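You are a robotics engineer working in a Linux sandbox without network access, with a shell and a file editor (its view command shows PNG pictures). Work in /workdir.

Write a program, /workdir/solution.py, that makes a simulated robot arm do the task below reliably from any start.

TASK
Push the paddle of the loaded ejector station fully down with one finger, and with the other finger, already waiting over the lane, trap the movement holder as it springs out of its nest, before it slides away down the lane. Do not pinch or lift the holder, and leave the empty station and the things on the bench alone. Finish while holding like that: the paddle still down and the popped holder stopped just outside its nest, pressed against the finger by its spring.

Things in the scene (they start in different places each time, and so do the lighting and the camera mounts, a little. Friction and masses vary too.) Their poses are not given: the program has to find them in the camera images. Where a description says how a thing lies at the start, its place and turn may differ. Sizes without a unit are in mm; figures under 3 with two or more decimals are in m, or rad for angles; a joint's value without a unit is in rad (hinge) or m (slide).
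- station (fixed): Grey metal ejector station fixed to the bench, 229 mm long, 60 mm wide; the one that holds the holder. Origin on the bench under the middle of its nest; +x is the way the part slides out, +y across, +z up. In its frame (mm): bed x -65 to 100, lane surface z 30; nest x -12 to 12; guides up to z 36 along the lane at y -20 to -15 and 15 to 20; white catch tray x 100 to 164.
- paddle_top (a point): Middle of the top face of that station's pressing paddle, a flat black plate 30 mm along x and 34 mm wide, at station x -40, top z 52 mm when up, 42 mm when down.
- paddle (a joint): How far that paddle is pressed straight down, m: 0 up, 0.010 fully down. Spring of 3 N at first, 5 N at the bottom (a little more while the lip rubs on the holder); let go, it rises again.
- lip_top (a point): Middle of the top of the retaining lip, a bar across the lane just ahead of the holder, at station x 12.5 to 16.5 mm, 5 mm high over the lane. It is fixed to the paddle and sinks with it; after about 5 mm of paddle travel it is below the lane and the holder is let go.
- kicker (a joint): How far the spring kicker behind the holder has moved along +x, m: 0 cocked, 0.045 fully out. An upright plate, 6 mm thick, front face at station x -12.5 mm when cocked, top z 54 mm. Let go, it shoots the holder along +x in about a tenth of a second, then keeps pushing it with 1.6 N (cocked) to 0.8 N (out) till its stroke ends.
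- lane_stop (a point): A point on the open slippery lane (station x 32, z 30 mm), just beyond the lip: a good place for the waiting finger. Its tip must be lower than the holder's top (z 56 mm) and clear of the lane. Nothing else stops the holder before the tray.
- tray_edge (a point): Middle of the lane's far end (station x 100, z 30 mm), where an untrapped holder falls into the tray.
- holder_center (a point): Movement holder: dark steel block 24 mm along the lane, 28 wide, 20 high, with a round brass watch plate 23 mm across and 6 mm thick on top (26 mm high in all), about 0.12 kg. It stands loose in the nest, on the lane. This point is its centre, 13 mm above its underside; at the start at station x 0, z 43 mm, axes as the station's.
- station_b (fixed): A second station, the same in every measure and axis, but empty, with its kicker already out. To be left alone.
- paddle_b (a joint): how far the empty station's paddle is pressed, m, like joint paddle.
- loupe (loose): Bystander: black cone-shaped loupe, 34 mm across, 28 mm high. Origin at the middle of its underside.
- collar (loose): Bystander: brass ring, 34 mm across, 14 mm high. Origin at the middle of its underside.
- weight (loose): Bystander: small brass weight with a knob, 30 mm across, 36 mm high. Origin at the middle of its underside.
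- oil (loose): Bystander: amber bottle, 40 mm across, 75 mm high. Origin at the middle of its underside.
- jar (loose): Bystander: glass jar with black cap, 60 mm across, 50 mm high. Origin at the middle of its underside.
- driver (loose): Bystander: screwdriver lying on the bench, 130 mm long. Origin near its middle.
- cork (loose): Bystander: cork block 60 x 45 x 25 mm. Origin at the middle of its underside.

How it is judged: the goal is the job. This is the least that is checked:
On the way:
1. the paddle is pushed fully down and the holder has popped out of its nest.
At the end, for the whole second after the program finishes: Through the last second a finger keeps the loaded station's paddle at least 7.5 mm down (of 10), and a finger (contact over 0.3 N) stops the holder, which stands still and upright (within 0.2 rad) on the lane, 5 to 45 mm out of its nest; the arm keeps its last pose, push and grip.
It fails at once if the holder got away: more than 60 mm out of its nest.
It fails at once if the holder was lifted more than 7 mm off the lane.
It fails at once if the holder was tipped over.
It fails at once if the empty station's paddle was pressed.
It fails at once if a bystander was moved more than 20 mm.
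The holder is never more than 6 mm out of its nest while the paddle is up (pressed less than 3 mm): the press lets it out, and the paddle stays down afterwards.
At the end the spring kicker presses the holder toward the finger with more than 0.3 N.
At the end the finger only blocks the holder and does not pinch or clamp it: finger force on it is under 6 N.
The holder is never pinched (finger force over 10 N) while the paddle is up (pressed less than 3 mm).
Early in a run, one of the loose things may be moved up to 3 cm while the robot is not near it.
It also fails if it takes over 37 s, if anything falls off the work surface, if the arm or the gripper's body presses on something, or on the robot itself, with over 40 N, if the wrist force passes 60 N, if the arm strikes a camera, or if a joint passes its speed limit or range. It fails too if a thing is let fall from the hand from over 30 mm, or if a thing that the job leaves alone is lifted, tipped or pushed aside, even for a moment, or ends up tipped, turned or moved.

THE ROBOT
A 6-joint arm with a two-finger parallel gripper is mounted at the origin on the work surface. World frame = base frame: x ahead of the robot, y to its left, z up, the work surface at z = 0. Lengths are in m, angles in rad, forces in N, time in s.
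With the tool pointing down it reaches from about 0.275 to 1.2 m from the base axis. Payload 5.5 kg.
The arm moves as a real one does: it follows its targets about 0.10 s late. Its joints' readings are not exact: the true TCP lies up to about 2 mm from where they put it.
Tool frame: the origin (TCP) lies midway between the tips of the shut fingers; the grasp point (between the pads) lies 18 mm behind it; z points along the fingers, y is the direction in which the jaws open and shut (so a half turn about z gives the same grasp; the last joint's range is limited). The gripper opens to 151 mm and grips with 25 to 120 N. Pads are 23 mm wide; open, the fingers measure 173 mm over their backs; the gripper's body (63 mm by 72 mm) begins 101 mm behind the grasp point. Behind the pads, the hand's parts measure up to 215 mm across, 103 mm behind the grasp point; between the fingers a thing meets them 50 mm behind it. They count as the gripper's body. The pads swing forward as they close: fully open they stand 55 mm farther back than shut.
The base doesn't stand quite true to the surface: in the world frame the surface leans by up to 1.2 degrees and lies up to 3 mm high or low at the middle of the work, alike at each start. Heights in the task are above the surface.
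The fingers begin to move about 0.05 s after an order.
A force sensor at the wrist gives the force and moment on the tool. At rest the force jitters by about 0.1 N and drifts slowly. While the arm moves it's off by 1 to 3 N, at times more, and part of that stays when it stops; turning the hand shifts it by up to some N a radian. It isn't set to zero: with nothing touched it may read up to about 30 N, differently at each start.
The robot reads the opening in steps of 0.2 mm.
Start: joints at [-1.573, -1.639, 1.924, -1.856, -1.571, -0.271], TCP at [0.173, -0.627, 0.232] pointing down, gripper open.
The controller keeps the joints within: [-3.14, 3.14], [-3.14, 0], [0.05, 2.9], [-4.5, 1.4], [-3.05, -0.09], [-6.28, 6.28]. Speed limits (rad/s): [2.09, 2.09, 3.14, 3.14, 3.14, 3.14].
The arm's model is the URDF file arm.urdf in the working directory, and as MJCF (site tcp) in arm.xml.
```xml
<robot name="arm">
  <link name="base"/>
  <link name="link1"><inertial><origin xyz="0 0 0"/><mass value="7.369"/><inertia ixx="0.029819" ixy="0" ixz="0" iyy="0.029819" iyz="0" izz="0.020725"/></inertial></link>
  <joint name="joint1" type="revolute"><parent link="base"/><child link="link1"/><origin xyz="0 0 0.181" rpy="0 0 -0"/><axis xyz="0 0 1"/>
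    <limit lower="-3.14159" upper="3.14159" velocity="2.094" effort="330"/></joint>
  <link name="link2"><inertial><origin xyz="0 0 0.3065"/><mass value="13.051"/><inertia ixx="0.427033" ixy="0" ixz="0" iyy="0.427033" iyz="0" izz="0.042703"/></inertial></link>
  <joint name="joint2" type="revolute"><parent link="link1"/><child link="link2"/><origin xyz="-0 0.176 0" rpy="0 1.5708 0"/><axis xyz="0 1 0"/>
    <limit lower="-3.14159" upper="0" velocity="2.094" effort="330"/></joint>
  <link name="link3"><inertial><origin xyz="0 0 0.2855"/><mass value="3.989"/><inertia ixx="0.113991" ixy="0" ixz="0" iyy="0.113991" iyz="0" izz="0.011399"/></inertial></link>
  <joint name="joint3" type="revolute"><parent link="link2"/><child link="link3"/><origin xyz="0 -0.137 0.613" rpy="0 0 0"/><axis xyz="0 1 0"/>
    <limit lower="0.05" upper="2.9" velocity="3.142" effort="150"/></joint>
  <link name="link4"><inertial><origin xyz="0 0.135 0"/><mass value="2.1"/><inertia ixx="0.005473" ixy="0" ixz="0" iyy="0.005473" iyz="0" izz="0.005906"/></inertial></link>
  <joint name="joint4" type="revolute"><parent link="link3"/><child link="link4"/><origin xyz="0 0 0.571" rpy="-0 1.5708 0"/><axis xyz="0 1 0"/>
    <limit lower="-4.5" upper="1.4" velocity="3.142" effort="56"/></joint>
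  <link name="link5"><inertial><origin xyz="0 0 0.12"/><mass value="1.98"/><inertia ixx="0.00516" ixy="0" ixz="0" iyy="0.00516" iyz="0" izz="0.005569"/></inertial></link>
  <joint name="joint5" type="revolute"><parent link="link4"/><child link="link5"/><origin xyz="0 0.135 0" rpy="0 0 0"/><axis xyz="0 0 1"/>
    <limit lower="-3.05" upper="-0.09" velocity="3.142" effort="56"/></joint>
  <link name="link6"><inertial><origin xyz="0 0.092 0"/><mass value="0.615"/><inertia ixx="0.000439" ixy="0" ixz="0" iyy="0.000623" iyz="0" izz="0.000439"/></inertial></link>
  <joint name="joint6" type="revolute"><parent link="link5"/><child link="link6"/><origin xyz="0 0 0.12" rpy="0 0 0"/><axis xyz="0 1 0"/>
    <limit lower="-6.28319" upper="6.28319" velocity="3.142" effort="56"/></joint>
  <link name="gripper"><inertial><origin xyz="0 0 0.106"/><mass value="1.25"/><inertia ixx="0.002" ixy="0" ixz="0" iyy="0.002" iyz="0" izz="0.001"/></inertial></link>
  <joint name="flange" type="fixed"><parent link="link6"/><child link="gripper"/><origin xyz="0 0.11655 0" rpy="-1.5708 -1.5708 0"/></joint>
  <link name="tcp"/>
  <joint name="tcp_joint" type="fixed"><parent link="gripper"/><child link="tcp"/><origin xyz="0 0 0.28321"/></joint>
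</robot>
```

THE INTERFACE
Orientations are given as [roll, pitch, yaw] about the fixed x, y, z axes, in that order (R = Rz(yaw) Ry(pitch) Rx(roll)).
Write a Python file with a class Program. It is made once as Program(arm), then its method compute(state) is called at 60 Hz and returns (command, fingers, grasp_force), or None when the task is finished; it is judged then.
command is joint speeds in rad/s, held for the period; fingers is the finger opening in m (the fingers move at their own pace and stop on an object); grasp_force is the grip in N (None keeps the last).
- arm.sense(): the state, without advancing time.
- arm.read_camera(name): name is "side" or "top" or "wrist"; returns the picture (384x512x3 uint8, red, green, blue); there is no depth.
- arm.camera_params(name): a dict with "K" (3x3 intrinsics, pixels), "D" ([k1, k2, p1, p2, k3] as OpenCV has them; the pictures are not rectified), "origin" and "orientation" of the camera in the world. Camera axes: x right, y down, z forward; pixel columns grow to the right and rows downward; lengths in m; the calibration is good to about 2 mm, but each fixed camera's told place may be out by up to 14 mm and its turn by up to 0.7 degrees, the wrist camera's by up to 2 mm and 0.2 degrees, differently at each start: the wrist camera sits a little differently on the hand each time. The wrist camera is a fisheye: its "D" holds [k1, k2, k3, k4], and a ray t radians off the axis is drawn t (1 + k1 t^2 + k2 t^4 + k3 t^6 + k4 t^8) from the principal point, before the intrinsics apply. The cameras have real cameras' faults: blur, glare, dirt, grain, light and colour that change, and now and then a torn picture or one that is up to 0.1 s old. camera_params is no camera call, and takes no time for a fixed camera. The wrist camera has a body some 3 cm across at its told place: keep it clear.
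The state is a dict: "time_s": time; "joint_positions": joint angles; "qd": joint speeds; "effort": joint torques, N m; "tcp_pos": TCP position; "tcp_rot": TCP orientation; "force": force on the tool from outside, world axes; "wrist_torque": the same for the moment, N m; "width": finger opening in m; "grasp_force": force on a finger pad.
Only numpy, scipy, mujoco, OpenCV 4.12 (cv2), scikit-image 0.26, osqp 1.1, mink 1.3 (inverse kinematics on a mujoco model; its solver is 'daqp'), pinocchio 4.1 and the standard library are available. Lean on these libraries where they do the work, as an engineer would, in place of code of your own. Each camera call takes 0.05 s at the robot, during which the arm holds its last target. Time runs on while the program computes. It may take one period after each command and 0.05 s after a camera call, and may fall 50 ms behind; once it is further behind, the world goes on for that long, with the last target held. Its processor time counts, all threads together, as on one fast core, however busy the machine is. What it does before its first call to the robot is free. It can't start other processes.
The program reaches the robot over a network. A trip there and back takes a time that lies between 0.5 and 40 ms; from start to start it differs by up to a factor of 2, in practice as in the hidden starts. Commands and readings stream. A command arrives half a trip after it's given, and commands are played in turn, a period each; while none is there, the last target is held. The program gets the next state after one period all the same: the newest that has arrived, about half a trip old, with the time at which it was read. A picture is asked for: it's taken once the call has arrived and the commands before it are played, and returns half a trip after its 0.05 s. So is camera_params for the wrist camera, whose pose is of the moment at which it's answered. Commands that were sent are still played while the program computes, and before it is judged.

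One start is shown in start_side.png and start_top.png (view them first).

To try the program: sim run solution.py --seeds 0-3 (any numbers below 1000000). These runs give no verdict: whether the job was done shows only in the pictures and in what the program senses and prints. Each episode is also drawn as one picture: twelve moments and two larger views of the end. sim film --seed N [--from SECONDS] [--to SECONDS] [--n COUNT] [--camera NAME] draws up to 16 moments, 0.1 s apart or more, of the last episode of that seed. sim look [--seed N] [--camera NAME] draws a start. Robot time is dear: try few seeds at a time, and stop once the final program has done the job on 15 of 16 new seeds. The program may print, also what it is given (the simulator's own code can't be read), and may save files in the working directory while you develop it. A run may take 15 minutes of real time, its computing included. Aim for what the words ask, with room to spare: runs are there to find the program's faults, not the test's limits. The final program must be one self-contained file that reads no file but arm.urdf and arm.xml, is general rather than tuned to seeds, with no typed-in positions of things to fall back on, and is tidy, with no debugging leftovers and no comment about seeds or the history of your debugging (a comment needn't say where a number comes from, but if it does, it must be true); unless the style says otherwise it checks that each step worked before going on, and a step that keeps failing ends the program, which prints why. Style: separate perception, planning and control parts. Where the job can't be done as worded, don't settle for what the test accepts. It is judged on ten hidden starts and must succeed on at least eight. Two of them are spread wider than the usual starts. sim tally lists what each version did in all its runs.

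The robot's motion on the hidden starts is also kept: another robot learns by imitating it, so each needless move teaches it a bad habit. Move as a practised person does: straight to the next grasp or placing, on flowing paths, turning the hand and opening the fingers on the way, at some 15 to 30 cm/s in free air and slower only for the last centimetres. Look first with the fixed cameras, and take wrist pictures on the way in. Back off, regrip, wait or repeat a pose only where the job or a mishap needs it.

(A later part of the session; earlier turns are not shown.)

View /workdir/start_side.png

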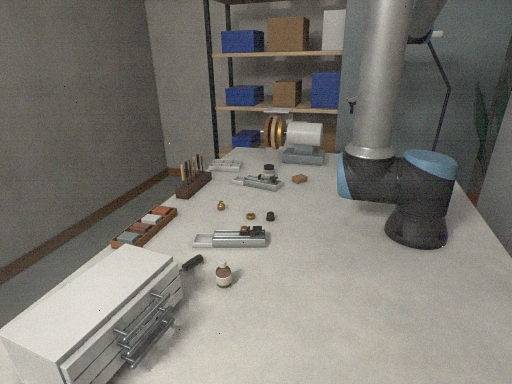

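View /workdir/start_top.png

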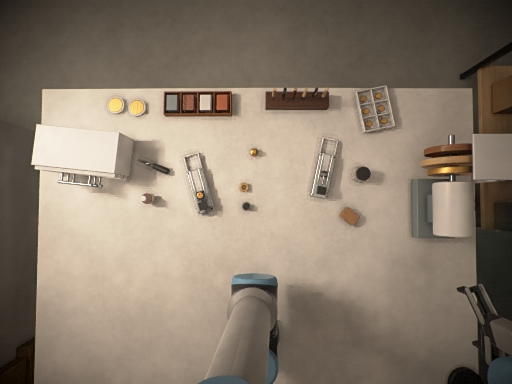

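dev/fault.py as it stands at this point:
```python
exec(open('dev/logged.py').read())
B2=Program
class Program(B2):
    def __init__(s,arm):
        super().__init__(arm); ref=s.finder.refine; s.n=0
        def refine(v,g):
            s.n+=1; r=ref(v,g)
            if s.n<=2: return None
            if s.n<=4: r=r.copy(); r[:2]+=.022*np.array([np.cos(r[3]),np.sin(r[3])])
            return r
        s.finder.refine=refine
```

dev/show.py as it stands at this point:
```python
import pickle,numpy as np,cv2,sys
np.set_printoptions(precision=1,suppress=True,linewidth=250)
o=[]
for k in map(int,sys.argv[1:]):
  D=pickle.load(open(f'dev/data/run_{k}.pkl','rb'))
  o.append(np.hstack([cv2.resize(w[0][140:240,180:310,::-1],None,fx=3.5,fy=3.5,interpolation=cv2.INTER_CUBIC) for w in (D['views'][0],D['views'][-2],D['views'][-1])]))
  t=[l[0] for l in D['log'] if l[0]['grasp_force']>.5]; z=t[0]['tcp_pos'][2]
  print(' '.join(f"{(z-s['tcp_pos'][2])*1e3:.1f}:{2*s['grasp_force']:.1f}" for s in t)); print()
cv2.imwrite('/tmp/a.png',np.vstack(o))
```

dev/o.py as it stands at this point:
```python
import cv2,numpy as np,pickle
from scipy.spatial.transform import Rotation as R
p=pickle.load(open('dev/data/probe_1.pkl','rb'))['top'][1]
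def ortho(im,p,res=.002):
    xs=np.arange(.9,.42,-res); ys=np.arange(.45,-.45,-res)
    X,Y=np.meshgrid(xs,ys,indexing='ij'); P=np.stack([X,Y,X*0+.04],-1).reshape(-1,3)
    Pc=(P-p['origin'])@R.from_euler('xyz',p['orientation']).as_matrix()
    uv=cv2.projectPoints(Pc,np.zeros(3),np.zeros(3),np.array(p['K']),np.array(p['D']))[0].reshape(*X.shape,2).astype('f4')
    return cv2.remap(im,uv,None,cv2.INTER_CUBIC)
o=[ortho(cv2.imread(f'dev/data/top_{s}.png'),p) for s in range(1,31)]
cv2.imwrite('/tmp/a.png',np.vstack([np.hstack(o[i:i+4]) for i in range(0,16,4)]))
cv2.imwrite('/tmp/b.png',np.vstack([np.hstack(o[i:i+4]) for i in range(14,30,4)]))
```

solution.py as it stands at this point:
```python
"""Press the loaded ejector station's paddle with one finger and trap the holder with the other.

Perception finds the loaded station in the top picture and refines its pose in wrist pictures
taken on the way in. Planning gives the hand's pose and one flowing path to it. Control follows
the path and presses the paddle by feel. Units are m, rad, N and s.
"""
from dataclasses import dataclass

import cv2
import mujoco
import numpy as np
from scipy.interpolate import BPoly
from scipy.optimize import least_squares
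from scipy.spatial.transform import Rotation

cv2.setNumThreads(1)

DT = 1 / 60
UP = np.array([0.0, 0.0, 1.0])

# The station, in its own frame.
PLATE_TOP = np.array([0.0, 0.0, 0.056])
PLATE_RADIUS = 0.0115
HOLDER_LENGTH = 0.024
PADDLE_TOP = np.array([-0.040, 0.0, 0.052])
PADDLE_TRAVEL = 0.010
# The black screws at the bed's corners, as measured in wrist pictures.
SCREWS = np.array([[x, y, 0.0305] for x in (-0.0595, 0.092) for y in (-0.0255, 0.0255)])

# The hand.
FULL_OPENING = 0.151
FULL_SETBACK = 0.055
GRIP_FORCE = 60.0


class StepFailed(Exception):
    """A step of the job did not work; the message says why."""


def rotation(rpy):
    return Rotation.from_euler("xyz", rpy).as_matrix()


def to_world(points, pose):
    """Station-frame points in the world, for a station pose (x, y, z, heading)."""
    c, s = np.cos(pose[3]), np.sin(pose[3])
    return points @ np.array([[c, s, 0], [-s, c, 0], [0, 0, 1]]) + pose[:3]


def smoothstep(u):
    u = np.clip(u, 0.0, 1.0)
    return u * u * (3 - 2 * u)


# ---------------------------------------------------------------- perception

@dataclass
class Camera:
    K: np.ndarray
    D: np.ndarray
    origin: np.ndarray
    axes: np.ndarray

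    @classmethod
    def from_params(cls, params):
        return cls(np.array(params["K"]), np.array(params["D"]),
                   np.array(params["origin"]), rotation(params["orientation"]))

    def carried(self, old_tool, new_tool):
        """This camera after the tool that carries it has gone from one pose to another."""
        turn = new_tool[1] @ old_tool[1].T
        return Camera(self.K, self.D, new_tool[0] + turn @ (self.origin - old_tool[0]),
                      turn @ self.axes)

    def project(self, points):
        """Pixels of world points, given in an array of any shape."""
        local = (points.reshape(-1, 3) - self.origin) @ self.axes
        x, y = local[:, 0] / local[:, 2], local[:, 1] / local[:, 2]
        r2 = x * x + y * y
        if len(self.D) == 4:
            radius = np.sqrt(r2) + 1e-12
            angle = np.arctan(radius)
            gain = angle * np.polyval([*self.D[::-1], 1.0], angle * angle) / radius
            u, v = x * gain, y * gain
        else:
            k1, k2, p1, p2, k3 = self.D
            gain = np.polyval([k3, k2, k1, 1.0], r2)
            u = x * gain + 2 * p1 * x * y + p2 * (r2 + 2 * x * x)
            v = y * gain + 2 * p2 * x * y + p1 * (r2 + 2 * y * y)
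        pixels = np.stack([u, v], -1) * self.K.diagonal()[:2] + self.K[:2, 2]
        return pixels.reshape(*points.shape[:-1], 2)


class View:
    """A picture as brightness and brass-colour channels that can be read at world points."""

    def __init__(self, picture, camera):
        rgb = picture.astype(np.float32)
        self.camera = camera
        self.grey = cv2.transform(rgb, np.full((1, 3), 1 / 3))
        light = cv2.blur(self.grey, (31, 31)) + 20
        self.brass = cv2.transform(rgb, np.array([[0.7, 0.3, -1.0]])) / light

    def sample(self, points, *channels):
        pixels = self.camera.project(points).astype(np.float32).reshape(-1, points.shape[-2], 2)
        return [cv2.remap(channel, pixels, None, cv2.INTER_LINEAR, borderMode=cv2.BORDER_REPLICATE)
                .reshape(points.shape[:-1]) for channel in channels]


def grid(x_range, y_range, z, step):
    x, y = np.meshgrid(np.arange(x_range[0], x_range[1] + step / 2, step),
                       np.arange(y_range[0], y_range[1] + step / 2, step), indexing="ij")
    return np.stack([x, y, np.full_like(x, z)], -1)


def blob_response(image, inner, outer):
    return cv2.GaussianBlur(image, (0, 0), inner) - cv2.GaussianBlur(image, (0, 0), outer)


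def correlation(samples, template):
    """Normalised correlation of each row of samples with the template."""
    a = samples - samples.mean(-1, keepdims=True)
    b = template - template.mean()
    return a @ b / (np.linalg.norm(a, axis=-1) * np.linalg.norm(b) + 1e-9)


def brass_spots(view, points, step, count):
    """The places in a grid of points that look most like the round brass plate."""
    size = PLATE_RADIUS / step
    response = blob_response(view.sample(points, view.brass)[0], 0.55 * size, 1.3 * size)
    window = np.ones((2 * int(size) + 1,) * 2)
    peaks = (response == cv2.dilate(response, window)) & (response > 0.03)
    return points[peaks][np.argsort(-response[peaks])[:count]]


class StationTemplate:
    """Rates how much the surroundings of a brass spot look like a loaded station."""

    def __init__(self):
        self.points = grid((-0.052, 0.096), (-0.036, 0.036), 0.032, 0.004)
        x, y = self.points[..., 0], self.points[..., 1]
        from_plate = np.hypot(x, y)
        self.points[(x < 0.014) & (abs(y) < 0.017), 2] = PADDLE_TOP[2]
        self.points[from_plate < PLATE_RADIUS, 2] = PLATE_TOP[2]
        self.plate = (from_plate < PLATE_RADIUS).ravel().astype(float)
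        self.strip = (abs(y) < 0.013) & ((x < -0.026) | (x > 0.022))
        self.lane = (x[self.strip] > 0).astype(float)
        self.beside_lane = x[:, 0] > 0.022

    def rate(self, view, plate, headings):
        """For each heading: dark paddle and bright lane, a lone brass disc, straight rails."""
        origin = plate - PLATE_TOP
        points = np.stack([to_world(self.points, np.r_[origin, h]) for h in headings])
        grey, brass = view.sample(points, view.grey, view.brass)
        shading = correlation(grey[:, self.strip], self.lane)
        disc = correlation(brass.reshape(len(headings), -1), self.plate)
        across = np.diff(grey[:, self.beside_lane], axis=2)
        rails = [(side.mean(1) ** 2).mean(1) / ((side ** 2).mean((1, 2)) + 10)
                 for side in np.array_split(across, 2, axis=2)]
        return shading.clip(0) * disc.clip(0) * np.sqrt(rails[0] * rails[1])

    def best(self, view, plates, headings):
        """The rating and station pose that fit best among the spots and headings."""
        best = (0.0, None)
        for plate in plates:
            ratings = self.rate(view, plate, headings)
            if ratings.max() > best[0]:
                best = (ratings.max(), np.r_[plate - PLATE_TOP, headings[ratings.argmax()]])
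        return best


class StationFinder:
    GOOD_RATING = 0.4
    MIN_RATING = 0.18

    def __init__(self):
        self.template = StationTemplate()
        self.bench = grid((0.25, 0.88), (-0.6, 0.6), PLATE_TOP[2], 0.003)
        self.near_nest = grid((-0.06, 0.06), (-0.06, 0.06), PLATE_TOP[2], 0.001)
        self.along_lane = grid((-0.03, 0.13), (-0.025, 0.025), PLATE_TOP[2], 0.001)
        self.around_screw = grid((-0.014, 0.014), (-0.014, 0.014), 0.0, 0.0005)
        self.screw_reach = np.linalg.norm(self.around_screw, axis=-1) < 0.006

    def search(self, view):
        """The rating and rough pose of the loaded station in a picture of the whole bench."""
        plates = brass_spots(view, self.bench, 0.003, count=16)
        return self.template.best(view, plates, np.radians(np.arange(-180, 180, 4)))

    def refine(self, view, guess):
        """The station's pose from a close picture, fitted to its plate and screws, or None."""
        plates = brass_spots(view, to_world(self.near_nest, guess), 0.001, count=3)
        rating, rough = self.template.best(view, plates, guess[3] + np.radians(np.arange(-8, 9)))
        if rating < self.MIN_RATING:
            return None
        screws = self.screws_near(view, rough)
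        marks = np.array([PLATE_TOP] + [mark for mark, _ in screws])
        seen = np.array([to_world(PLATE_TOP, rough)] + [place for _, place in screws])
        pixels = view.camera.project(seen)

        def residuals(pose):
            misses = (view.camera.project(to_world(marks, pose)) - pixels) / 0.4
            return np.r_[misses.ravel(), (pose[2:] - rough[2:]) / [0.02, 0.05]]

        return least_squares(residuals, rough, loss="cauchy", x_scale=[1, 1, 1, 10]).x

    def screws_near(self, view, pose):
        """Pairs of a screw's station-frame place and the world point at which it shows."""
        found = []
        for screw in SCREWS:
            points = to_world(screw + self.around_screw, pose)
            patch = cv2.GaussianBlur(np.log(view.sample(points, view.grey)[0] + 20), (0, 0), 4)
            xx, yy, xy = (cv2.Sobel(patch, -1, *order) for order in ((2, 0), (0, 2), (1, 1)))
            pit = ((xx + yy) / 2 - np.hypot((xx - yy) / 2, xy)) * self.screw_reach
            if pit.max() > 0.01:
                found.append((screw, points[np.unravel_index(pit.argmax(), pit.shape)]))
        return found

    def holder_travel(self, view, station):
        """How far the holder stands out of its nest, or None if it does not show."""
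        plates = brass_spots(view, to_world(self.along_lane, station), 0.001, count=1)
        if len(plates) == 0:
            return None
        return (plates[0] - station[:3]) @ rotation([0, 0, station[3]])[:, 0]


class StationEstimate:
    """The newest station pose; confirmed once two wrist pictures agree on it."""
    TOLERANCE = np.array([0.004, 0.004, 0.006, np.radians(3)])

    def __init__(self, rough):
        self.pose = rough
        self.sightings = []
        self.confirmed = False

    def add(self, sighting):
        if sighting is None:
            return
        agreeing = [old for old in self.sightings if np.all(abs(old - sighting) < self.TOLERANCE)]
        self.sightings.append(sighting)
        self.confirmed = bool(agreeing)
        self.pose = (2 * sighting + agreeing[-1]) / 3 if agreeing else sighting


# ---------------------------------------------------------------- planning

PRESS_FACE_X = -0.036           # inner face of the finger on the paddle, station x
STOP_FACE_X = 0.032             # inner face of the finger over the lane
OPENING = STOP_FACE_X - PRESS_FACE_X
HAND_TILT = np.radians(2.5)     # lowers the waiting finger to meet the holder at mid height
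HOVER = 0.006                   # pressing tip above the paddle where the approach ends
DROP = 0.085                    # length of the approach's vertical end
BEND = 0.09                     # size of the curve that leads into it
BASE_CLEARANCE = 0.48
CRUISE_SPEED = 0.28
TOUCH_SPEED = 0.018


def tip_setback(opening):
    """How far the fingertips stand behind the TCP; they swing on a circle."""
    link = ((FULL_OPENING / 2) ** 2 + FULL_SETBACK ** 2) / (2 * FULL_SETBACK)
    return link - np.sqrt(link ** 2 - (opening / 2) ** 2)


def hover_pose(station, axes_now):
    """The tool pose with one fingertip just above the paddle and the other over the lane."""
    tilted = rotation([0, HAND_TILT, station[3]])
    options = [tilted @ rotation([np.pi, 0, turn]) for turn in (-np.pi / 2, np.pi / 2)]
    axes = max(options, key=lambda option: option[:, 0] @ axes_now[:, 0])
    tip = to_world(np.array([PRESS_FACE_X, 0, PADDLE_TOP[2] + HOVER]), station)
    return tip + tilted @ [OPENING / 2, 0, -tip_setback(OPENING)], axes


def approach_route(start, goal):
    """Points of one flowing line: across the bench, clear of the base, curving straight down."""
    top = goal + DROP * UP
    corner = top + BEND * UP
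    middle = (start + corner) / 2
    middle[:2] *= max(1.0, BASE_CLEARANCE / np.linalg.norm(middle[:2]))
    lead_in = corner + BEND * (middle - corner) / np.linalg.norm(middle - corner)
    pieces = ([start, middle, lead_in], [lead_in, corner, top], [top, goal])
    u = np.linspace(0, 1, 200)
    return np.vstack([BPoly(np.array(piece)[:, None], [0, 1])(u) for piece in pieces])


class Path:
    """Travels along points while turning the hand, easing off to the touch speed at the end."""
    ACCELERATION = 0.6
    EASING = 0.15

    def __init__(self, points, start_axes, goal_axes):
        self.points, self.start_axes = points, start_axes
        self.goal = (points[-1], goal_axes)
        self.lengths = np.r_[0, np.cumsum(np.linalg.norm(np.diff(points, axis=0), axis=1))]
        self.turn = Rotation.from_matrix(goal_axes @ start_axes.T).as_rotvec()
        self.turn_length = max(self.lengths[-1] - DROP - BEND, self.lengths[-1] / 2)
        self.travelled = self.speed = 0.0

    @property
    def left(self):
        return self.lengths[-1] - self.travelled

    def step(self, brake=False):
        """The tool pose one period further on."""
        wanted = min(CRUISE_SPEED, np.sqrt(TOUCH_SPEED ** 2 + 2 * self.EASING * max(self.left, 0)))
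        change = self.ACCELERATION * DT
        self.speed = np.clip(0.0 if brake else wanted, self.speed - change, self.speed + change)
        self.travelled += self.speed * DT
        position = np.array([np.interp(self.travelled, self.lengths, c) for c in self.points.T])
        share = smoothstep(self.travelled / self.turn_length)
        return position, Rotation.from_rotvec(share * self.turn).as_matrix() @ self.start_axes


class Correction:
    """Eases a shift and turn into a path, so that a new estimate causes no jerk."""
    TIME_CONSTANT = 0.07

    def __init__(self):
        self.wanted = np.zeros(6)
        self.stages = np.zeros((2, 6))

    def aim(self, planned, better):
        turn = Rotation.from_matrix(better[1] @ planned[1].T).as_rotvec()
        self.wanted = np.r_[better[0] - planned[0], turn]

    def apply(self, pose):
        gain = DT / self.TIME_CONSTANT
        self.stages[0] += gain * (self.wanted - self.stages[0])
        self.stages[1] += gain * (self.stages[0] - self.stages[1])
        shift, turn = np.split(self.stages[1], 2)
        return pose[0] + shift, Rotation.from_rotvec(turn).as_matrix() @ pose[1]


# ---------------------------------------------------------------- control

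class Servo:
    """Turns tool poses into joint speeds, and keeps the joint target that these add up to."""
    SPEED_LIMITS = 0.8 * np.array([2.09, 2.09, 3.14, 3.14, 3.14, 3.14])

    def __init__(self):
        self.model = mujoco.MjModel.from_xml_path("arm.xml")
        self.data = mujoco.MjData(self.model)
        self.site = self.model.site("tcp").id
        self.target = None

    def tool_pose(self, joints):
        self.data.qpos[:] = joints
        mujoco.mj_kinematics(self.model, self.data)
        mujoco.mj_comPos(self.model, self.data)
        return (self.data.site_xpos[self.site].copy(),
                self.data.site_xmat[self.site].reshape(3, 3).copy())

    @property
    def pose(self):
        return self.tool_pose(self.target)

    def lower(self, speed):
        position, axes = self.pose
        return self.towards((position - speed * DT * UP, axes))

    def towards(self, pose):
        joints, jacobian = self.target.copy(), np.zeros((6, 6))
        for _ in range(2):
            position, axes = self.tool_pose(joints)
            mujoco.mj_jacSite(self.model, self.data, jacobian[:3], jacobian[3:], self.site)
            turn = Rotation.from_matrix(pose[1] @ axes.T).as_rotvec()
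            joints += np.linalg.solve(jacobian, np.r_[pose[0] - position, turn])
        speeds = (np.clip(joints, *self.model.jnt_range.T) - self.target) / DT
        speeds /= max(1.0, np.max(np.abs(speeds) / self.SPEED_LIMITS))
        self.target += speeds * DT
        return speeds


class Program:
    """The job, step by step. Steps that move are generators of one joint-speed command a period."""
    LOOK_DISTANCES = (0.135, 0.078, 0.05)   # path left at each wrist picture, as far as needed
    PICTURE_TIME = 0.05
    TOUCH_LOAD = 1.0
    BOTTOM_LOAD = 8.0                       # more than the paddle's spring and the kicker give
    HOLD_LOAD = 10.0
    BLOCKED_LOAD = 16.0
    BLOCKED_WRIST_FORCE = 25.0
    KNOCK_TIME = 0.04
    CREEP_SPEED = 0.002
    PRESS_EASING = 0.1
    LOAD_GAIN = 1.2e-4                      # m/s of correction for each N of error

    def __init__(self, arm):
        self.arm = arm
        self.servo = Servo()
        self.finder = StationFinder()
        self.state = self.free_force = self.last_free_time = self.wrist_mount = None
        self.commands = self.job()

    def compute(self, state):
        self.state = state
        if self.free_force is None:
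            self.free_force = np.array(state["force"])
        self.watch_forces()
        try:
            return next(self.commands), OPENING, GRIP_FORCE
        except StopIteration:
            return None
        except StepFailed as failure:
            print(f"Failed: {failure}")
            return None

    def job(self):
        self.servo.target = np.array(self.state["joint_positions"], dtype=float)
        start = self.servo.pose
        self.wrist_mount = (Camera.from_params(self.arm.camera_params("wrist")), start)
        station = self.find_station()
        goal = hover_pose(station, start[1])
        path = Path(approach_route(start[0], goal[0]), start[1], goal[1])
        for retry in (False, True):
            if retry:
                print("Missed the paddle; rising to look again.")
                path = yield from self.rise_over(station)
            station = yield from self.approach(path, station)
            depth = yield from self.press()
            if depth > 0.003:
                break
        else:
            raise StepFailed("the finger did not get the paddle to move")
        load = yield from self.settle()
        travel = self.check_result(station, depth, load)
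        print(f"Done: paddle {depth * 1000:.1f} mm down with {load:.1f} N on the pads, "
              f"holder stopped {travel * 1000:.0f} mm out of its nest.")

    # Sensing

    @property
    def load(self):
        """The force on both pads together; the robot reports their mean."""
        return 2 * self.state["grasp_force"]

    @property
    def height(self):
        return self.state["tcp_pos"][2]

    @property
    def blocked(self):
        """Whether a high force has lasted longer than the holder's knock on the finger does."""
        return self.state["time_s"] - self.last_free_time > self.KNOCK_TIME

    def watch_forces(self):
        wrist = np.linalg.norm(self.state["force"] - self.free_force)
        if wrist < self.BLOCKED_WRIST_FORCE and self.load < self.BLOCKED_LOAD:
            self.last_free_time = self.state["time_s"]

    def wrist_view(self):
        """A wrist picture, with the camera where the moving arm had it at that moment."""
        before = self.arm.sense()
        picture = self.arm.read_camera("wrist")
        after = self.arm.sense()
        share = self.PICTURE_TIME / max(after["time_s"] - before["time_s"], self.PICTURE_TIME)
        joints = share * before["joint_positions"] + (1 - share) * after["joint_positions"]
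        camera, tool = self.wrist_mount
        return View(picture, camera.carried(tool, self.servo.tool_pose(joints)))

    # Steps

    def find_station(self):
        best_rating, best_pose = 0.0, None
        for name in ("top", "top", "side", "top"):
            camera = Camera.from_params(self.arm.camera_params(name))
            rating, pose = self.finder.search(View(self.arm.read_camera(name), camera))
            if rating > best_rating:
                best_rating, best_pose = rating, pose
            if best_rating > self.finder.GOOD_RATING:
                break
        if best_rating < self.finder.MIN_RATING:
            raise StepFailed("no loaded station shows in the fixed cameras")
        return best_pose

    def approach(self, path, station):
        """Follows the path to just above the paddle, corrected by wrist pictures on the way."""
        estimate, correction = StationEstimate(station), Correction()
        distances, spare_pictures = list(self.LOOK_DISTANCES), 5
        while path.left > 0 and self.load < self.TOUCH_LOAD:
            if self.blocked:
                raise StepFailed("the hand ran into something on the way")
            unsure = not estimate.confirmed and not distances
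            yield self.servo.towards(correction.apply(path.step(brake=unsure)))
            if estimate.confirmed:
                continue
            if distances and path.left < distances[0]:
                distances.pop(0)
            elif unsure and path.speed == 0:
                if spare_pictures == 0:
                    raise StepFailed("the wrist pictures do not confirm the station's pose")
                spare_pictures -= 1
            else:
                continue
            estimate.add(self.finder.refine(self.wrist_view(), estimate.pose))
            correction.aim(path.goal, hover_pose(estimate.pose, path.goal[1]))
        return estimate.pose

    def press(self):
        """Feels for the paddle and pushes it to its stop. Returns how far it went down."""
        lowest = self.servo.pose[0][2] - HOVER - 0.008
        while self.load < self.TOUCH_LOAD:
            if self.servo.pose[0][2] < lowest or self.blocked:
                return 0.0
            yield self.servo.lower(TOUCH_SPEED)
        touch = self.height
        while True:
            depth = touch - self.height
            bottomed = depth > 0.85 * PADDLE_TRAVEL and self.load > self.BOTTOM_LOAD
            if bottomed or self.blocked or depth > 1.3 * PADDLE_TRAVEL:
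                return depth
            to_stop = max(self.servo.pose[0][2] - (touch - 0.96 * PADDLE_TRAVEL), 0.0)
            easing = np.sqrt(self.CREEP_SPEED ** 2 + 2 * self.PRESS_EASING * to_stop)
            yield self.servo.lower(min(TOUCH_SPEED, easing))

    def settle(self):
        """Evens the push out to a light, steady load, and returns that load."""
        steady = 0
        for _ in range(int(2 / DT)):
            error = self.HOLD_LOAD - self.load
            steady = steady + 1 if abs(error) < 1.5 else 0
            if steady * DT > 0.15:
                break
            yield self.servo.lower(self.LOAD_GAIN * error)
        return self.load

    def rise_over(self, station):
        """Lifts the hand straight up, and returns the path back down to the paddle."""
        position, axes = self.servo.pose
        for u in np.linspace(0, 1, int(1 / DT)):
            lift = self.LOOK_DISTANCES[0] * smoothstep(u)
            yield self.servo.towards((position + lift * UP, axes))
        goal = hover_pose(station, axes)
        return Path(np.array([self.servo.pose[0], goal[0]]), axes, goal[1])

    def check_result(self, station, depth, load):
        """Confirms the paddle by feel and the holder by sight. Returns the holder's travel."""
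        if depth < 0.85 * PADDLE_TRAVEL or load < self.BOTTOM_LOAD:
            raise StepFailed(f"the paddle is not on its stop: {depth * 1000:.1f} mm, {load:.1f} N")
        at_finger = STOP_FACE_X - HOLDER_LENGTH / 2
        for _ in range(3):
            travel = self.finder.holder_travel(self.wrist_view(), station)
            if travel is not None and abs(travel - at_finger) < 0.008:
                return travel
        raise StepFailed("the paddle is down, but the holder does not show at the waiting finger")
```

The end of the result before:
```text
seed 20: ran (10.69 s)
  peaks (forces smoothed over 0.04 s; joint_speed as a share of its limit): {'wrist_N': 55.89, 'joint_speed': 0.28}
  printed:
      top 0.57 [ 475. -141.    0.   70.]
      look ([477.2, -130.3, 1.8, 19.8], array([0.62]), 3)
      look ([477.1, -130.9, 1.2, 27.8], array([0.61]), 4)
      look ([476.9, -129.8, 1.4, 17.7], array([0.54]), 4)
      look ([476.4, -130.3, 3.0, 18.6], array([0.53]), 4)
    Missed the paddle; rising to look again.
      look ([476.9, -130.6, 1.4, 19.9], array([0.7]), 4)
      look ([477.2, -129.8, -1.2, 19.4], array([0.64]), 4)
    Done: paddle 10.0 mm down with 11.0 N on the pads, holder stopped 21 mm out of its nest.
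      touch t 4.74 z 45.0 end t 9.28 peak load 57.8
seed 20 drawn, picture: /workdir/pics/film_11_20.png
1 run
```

```bash
cd /workdir; python - <<'E'
s=open('solution.py').read()
def rep(a,b):
    global s
    assert s.count(a)==1,a
    s=s.replace(a,b)
rep('''            if bottomed or self.blocked or depth > 1.3 * PADDLE_TRAVEL:
''','''            missed = depth < SAFE_DEPTH and self.load > self.BLOCKED_LOAD
            if bottomed or missed or self.blocked or depth > 1.3 * PADDLE_TRAVEL:
''')
rep("depth > 0.003:","depth >= SAFE_DEPTH:")
rep("PADDLE_TRAVEL = 0.010\n","PADDLE_TRAVEL = 0.010\nSAFE_DEPTH = 0.003              # down to here the lip still holds the holder in its nest\n")
open('solution.py','w').write(s)
E
sim run dev/fault.py --seeds 20 | grep -v look; sed -n '/^class Program/,$p' solution.py; awk 'length>100' solution.py
```

```text
seed 20: ran (10.79 s)
  peaks (forces smoothed over 0.04 s; joint_speed as a share of its limit): {'wrist_N': 46.73, 'joint_speed': 0.28}
  printed:
      top 0.57 [ 475. -141.    0.   70.]
    Done: paddle 10.1 mm down with 10.9 N on the pads, holder stopped 21 mm out of its nest.
      touch t 4.74 z 45.0 end t 9.38 peak load 49.9
seed 20 drawn, picture: /workdir/pics/film_12_20.png
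1 run
class Program:
    """The job, step by step. Steps that move are generators of one joint-speed command a period."""
    LOOK_DISTANCES = (0.135, 0.078, 0.05)   # path left at each wrist picture, as far as needed
    PICTURE_TIME = 0.05
    TOUCH_LOAD = 1.0
    BOTTOM_LOAD = 8.0                       # more than the paddle's spring and the kicker give
    HOLD_LOAD = 10.0
    BLOCKED_LOAD = 16.0
    BLOCKED_WRIST_FORCE = 25.0
    KNOCK_TIME = 0.04
    CREEP_SPEED = 0.002
    PRESS_EASING = 0.1
    LOAD_GAIN = 1.2e-4                      # m/s of correction for each N of error

    def __init__(self, arm):
        self.arm = arm
        self.servo = Servo()
        self.finder = StationFinder()
        self.state = self.free_force = self.last_free_time = self.wrist_mount = None
        self.commands = self.job()

    def compute(self, state):
        self.state = state
        if self.free_force is None:
            self.free_force = np.array(state["force"])
        self.watch_forces()
        try:
            return next(self.commands), OPENING, GRIP_FORCE
        except StopIteration:
            return None
        except StepFailed as failure:
            print(f"Failed: {failure}")
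            return None

    def job(self):
        self.servo.target = np.array(self.state["joint_positions"], dtype=float)
        start = self.servo.pose
        self.wrist_mount = (Camera.from_params(self.arm.camera_params("wrist")), start)
        station = self.find_station()
        goal = hover_pose(station, start[1])
        path = Path(approach_route(start[0], goal[0]), start[1], goal[1])
        for retry in (False, True):
            if retry:
                print("Missed the paddle; rising to look again.")
                path = yield from self.rise_over(station)
            station = yield from self.approach(path, station)
            depth = yield from self.press()
            if depth >= SAFE_DEPTH:
                break
        else:
            raise StepFailed("the finger did not get the paddle to move")
        load = yield from self.settle()
        travel = self.check_result(station, depth, load)
        print(f"Done: paddle {depth * 1000:.1f} mm down with {load:.1f} N on the pads, "
              f"holder stopped {travel * 1000:.0f} mm out of its nest.")

    # Sensing

    @property
    def load(self):
        """The force on both pads together; the robot reports their mean."""
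        return 2 * self.state["grasp_force"]

    @property
    def height(self):
        return self.state["tcp_pos"][2]

    @property
    def blocked(self):
        """Whether a high force has lasted longer than the holder's knock on the finger does."""
        return self.state["time_s"] - self.last_free_time > self.KNOCK_TIME

    def watch_forces(self):
        wrist = np.linalg.norm(self.state["force"] - self.free_force)
        if wrist < self.BLOCKED_WRIST_FORCE and self.load < self.BLOCKED_LOAD:
            self.last_free_time = self.state["time_s"]

    def wrist_view(self):
        """A wrist picture, with the camera where the moving arm had it at that moment."""
        before = self.arm.sense()
        picture = self.arm.read_camera("wrist")
        after = self.arm.sense()
        share = self.PICTURE_TIME / max(after["time_s"] - before["time_s"], self.PICTURE_TIME)
        joints = share * before["joint_positions"] + (1 - share) * after["joint_positions"]
        camera, tool = self.wrist_mount
        return View(picture, camera.carried(tool, self.servo.tool_pose(joints)))

    # Steps

    def find_station(self):
        best_rating, best_pose = 0.0, None
        for name in ("top", "top", "side", "top"):
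            camera = Camera.from_params(self.arm.camera_params(name))
            rating, pose = self.finder.search(View(self.arm.read_camera(name), camera))
            if rating > best_rating:
                best_rating, best_pose = rating, pose
            if best_rating > self.finder.GOOD_RATING:
                break
        if best_rating < self.finder.MIN_RATING:
            raise StepFailed("no loaded station shows in the fixed cameras")
        return best_pose

    def approach(self, path, station):
        """Follows the path to just above the paddle, corrected by wrist pictures on the way."""
        estimate, correction = StationEstimate(station), Correction()
        distances, spare_pictures = list(self.LOOK_DISTANCES), 5
        while path.left > 0 and self.load < self.TOUCH_LOAD:
            if self.blocked:
                raise StepFailed("the hand ran into something on the way")
            unsure = not estimate.confirmed and not distances
            yield self.servo.towards(correction.apply(path.step(brake=unsure)))
            if estimate.confirmed:
                continue
            if distances and path.left < distances[0]:
                distances.pop(0)
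            elif unsure and path.speed == 0:
                if spare_pictures == 0:
                    raise StepFailed("the wrist pictures do not confirm the station's pose")
                spare_pictures -= 1
            else:
                continue
            estimate.add(self.finder.refine(self.wrist_view(), estimate.pose))
            correction.aim(path.goal, hover_pose(estimate.pose, path.goal[1]))
        return estimate.pose

    def press(self):
        """Feels for the paddle and pushes it to its stop. Returns how far it went down."""
        lowest = self.servo.pose[0][2] - HOVER - 0.008
        while self.load < self.TOUCH_LOAD:
            if self.servo.pose[0][2] < lowest or self.blocked:
                return 0.0
            yield self.servo.lower(TOUCH_SPEED)
        touch = self.height
        while True:
            depth = touch - self.height
            bottomed = depth > 0.85 * PADDLE_TRAVEL and self.load > self.BOTTOM_LOAD
            missed = depth < SAFE_DEPTH and self.load > self.BLOCKED_LOAD
            if bottomed or missed or self.blocked or depth > 1.3 * PADDLE_TRAVEL:
                return depth
            to_stop = max(self.servo.pose[0][2] - (touch - 0.96 * PADDLE_TRAVEL), 0.0)
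            easing = np.sqrt(self.CREEP_SPEED ** 2 + 2 * self.PRESS_EASING * to_stop)
            yield self.servo.lower(min(TOUCH_SPEED, easing))

    def settle(self):
        """Evens the push out to a light, steady load, and returns that load."""
        steady = 0
        for _ in range(int(2 / DT)):
            error = self.HOLD_LOAD - self.load
            steady = steady + 1 if abs(error) < 1.5 else 0
            if steady * DT > 0.15:
                break
            yield self.servo.lower(self.LOAD_GAIN * error)
        return self.load

    def rise_over(self, station):
        """Lifts the hand straight up, and returns the path back down to the paddle."""
        position, axes = self.servo.pose
        for u in np.linspace(0, 1, int(1 / DT)):
            lift = self.LOOK_DISTANCES[0] * smoothstep(u)
            yield self.servo.towards((position + lift * UP, axes))
        goal = hover_pose(station, axes)
        return Path(np.array([self.servo.pose[0], goal[0]]), axes, goal[1])

    def check_result(self, station, depth, load):
        """Confirms the paddle by feel and the holder by sight. Returns the holder's travel."""
        if depth < 0.85 * PADDLE_TRAVEL or load < self.BOTTOM_LOAD:
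            raise StepFailed(f"the paddle is not on its stop: {depth * 1000:.1f} mm, {load:.1f} N")
        at_finger = STOP_FACE_X - HOLDER_LENGTH / 2
        for _ in range(3):
            travel = self.finder.holder_travel(self.wrist_view(), station)
            if travel is not None and abs(travel - at_finger) < 0.008:
                return travel
        raise StepFailed("the paddle is down, but the holder does not show at the waiting finger")
```

```bash
cd /workdir; python - <<'E'
s=open('solution.py').read()
def rep(a,b):
    global s
    assert s.count(a)==1,a
    s=s.replace(a,b)
rep('self.state["time_s"] - self.last_free_time > self.KNOCK_TIME','self.state["time_s"] - self.high_force_since > self.KNOCK_TIME')
rep('''            self.last_free_time = self.state["time_s"]
''','''            self.high_force_since = np.inf
        else:
            self.high_force_since = min(self.high_force_since, self.state["time_s"])
''')
rep("self.free_force = self.last_free_time = self.wrist_mount = None\n","self.free_force = self.wrist_mount = None\n        self.high_force_since = np.inf\n")
rep("KNOCK_TIME = 0.04","KNOCK_TIME = 0.03")
open('solution.py','w').write(s)
E
sim run solution.py --seeds 1000-1007 | grep -v -e printed
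```

```text
seed 1000: ran (7.14 s)
  peaks (forces smoothed over 0.04 s; joint_speed as a share of its limit): {'wrist_N': 14.02, 'joint_speed': 0.3}
    Done: paddle 10.1 mm down with 11.0 N on the pads, holder stopped 20 mm out of its nest.
seed 1001: ran (8.08 s, 0.06 s of it while the program computed)
  peaks (forces smoothed over 0.04 s; joint_speed as a share of its limit): {'wrist_N': 12.17, 'joint_speed': 0.29}
    Done: paddle 10.0 mm down with 11.0 N on the pads, holder stopped 20 mm out of its nest.
seed 1002: ran (7.41 s)
  peaks (forces smoothed over 0.04 s; joint_speed as a share of its limit): {'wrist_N': 14.3, 'joint_speed': 0.27}
    Done: paddle 10.1 mm down with 11.0 N on the pads, holder stopped 21 mm out of its nest.
seed 1003: ran (8.26 s)
  peaks (forces smoothed over 0.04 s; joint_speed as a share of its limit): {'wrist_N': 13.41, 'joint_speed': 0.3}
    Done: paddle 10.1 mm down with 11.1 N on the pads, holder stopped 21 mm out of its nest.
seed 1004: ran (8.15 s)
  peaks (forces smoothed over 0.04 s; joint_speed as a share of its limit): {'wrist_N': 12.98, 'joint_speed': 0.31}
    Done: paddle 10.0 mm down with 11.1 N on the pads, holder stopped 22 mm out of its nest.
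seed 1005: ran (8.59 s, 0.07 s of it while the program computed)
  peaks (forces smoothed over 0.04 s; joint_speed as a share of its limit): {'wrist_N': 13.44, 'joint_speed': 0.33}
    Done: paddle 10.1 mm down with 11.0 N on the pads, holder stopped 22 mm out of its nest.
seed 1006: ran (6.86 s)
  peaks (forces smoothed over 0.04 s; joint_speed as a share of its limit): {'wrist_N': 13.75, 'joint_speed': 0.29}
    Done: paddle 9.9 mm down with 11.0 N on the pads, holder stopped 21 mm out of its nest.
seed 1007: ran (6.64 s)
  peaks (forces smoothed over 0.04 s; joint_speed as a share of its limit): {'wrist_N': 12.57, 'joint_speed': 0.31}
    Done: paddle 9.9 mm down with 11.0 N on the pads, holder stopped 21 mm out of its nest.
seed 1000 drawn, picture: /workdir/pics/film_20_1000.png
seed 1001 drawn, picture: /workdir/pics/film_20_1001.png
seed 1002 drawn, picture: /workdir/pics/film_20_1002.png
seed 1003 drawn, picture: /workdir/pics/film_20_1003.png
seed 1004 drawn, picture: /workdir/pics/film_20_1004.png
seed 1005 drawn, picture: /workdir/pics/film_20_1005.png
seed 1006 drawn, picture: /workdir/pics/film_20_1006.png
seed 1007 drawn, picture: /workdir/pics/film_20_1007.png
8 run
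```

```bash
cd /workdir; sim run solution.py --seeds 1008-1015 | grep -v -e printed -e drawn; python -c "
import cv2,glob,numpy as np
o=[]
for s in range(1000,1016):
    im=cv2.imread(sorted(glob.glob(f'pics/film_*_{s}.png'))[-1]); c=cv2.resize(im[855:955,210:350],None,fx=3,fy=3,interpolation=cv2.INTER_CUBIC); cv2.putText(c,str(s),(5,20),0,.7,(0,0,255),2); o.append(c)
cv2.imwrite('/tmp/a.png',np.vstack([np.hstack(o[i:i+4]) for i in range(0,16,4)]))
o=[cv2.imread(sorted(glob.glob(f'pics/film_*_{s}.png'))[-1])[770:1010,690:1140] for s in range(1000,1016)]
cv2.imwrite('/tmp/b.png',np.vstack([np.hstack(o[i:i+4]) for i in range(0,16,4)]))"; sim tally solution.py | tail -30
```

View /tmp/a.png

View /tmp/b.png

```text
seed 1008: ran (7.17 s, 0.05 s of it while the program computed)
  peaks (forces smoothed over 0.04 s; joint_speed as a share of its limit): {'wrist_N': 13.48, 'joint_speed': 0.25}
    Done: paddle 10.0 mm down with 11.1 N on the pads, holder stopped 21 mm out of its nest.
seed 1009: ran (8.52 s)
  peaks (forces smoothed over 0.04 s; joint_speed as a share of its limit): {'wrist_N': 12.86, 'joint_speed': 0.31}
    Done: paddle 10.0 mm down with 11.1 N on the pads, holder stopped 21 mm out of its nest.
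seed 1010: ran (7.12 s, 0.08 s of it while the program computed)
  peaks (forces smoothed over 0.04 s; joint_speed as a share of its limit): {'wrist_N': 13.06, 'joint_speed': 0.25}
    Done: paddle 10.1 mm down with 11.1 N on the pads, holder stopped 19 mm out of its nest.
seed 1011: ran (7.59 s, 0.07 s of it while the program computed)
  peaks (forces smoothed over 0.04 s; joint_speed as a share of its limit): {'wrist_N': 13.54, 'joint_speed': 0.32}
    Done: paddle 10.1 mm down with 11.0 N on the pads, holder stopped 20 mm out of its nest.
seed 1012: ran (8.3 s)
  peaks (forces smoothed over 0.04 s; joint_speed as a share of its limit): {'wrist_N': 13.4, 'joint_speed': 0.32}
    Done: paddle 10.1 mm down with 11.1 N on the pads, holder stopped 22 mm out of its nest.
seed 1013: ran (8.13 s)
  peaks (forces smoothed over 0.04 s; joint_speed as a share of its limit): {'wrist_N': 12.7, 'joint_speed': 0.31}
    Done: paddle 9.9 mm down with 11.0 N on the pads, holder stopped 23 mm out of its nest.
seed 1014: ran (7.29 s)
  peaks (forces smoothed over 0.04 s; joint_speed as a share of its limit): {'wrist_N': 13.82, 'joint_speed': 0.26}
    Done: paddle 10.0 mm down with 11.1 N on the pads, holder stopped 19 mm out of its nest.
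seed 1015: ran (6.76 s)
  peaks (forces smoothed over 0.04 s; joint_speed as a share of its limit): {'wrist_N': 14.01, 'joint_speed': 0.34}
    Done: paddle 9.9 mm down with 11.0 N on the pads, holder stopped 19 mm out of its nest.
8 run
version 1, dev/probe.py: 2 runs, on seeds 2-3; peak wrist force 0 N, highest fall 0 mm, largest shift of a thing to be left alone 0 mm
version 2, dev/hover.py: 2 runs, on seeds 1-2; peak wrist force 1 N, highest fall 0 mm, largest shift of a thing to be left alone 0 mm
version 3, dev/exp.py: 2 runs, on seeds 1-2; peak wrist force 27 N, highest fall 0 mm, largest shift of a thing to be left alone 0 mm
version 4, dev/logged.py: 4 runs, on seeds 8-11; peak wrist force 14 N, highest fall 0 mm, largest shift of a thing to be left alone 0 mm
version 5, dev/fault.py: 2 runs, on seeds 20; peak wrist force 56 N, highest fall 0 mm, largest shift of a thing to be left alone 0 mm
version 6, solution.py as it stands: 16 runs, on seeds 1000-1015; peak wrist force 14 N, highest fall 0 mm, largest shift of a thing to be left alone 0 mm
```

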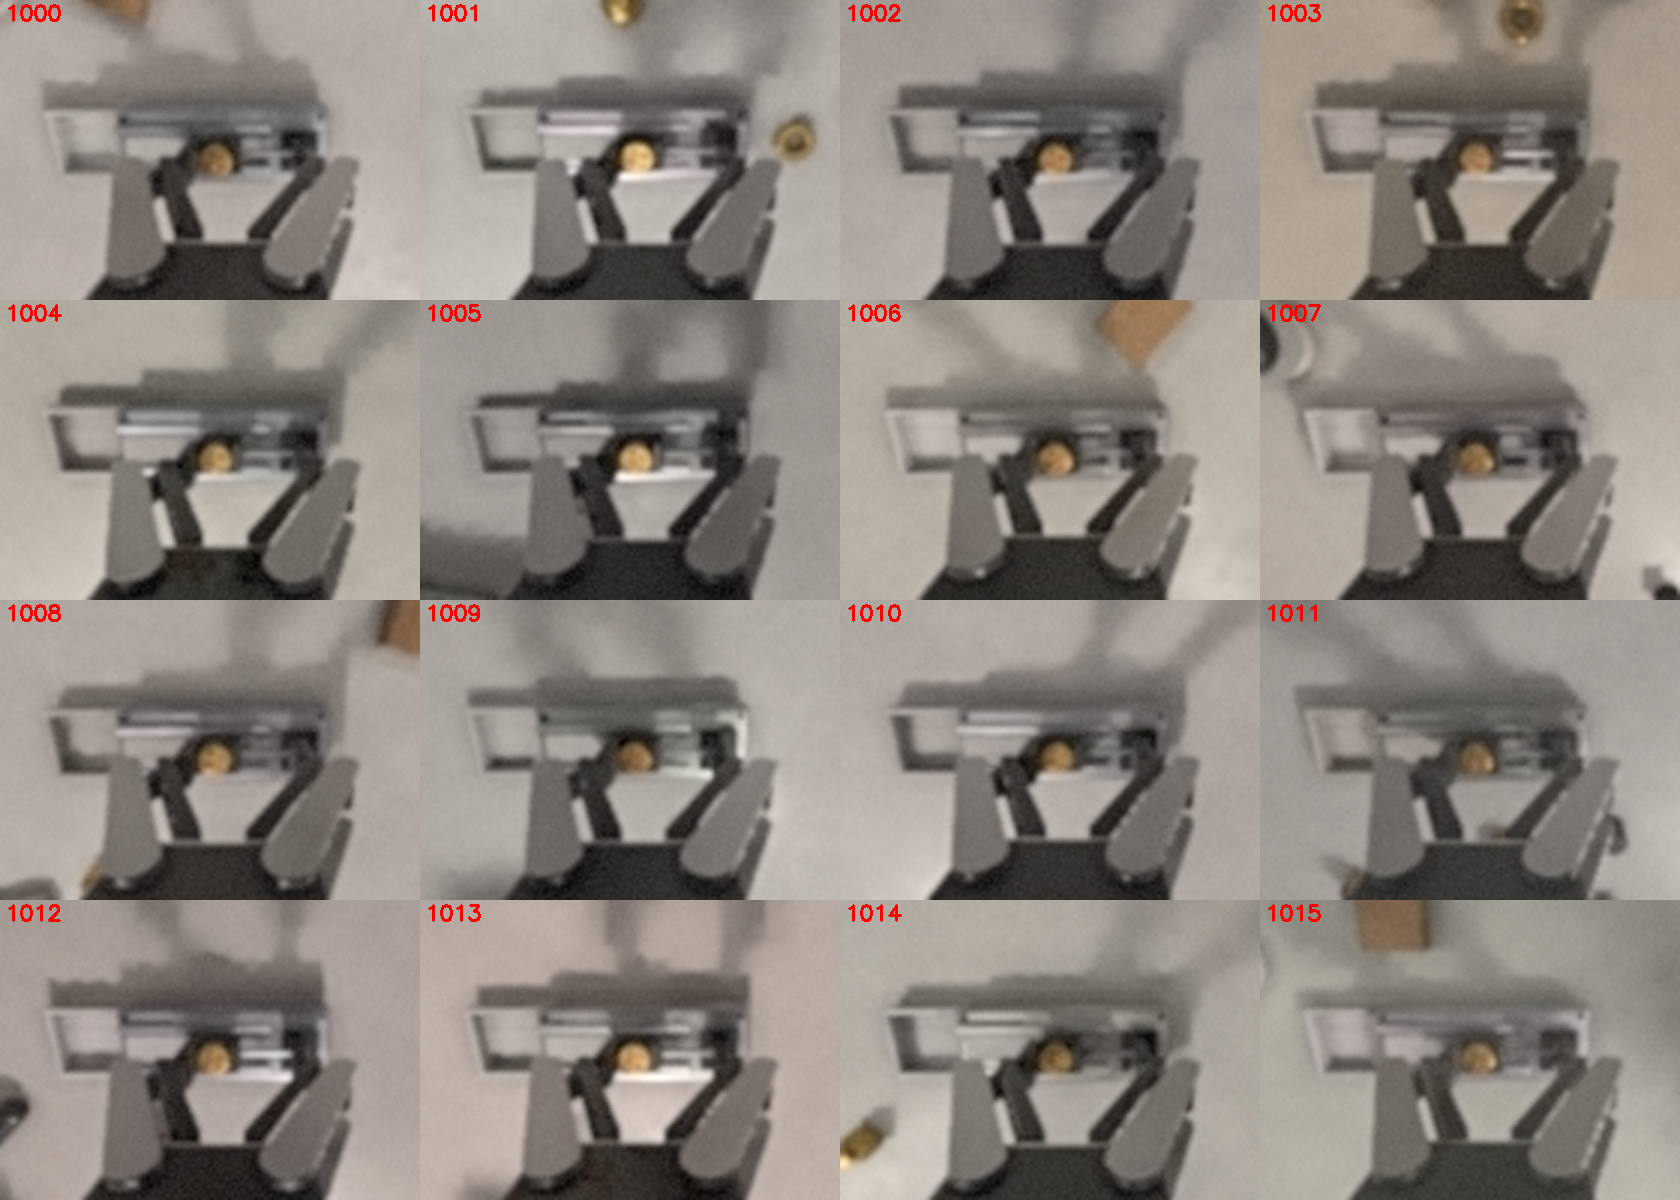

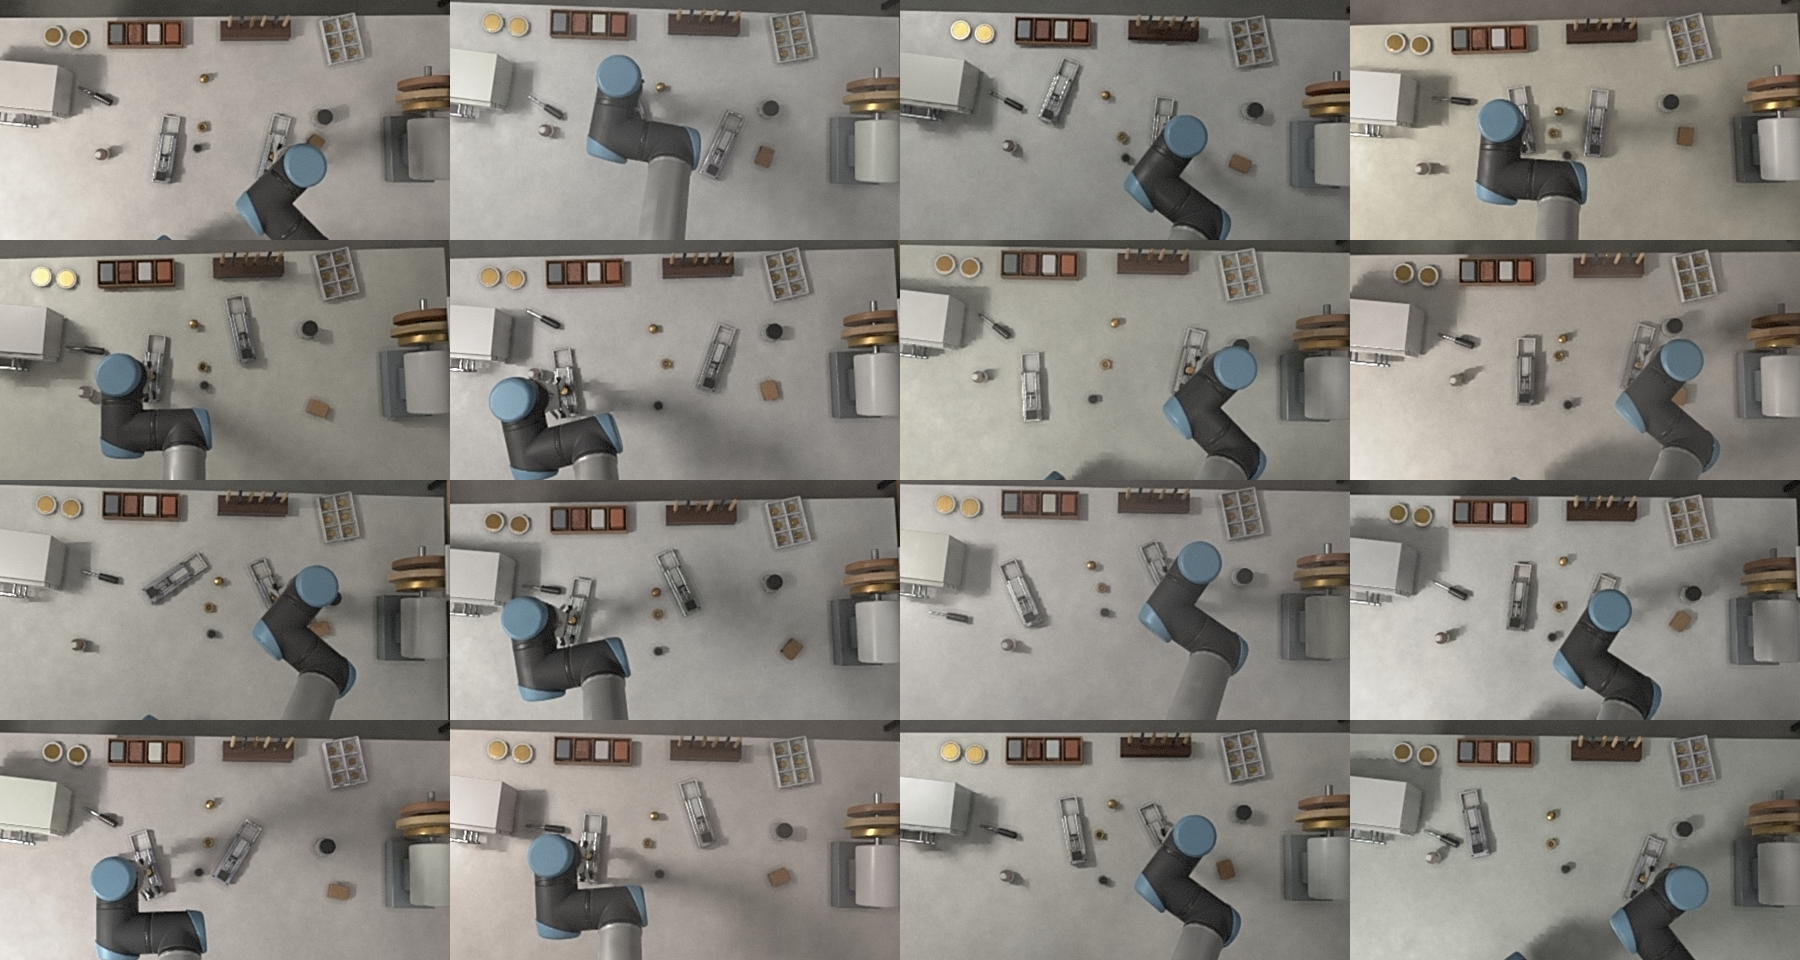

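```bash
cd /workdir; cat > dev/kin.py <<'E'
import sys,itertools; sys.path.insert(0,'.')
from solution import *
sv=Servo(); worst=0; sp=0; mg=9
for x,y,h in itertools.product((.36,.55,.75),(-.42,0,.42),np.radians([-90,-55,0,55,90,180])):
    sv.target=np.array([-1.573,-1.639,1.924,-1.856,-1.571,-.271]); s=sv.pose; g=hover_pose(np.array([x,y,0,h]),s[1]); p=Path(approach_route(s[0],g[0]),s[1],g[1])
    while p.left>0:
        t=p.step(); v=sv.towards(t); worst=max(worst,np.linalg.norm(sv.pose[0]-t[0])); sp=max(sp,(abs(v)/sv.SPEED_LIMITS*.8).max()); mg=min(mg,abs(sv.model.jnt_range-sv.target[:,None]).min())
print('path error',worst,'speed share',sp,'range margin',mg)
E
python dev/kin.py; rm -rf __pycache__; grep -n -i -e seed -e pickle -e 'open(' solution.py; wc -l solution.py
```

```text
path error 2.512845212215679e-09 speed share 0.7933654008049219 range margin 0.29646680780852463
549 solution.py
```

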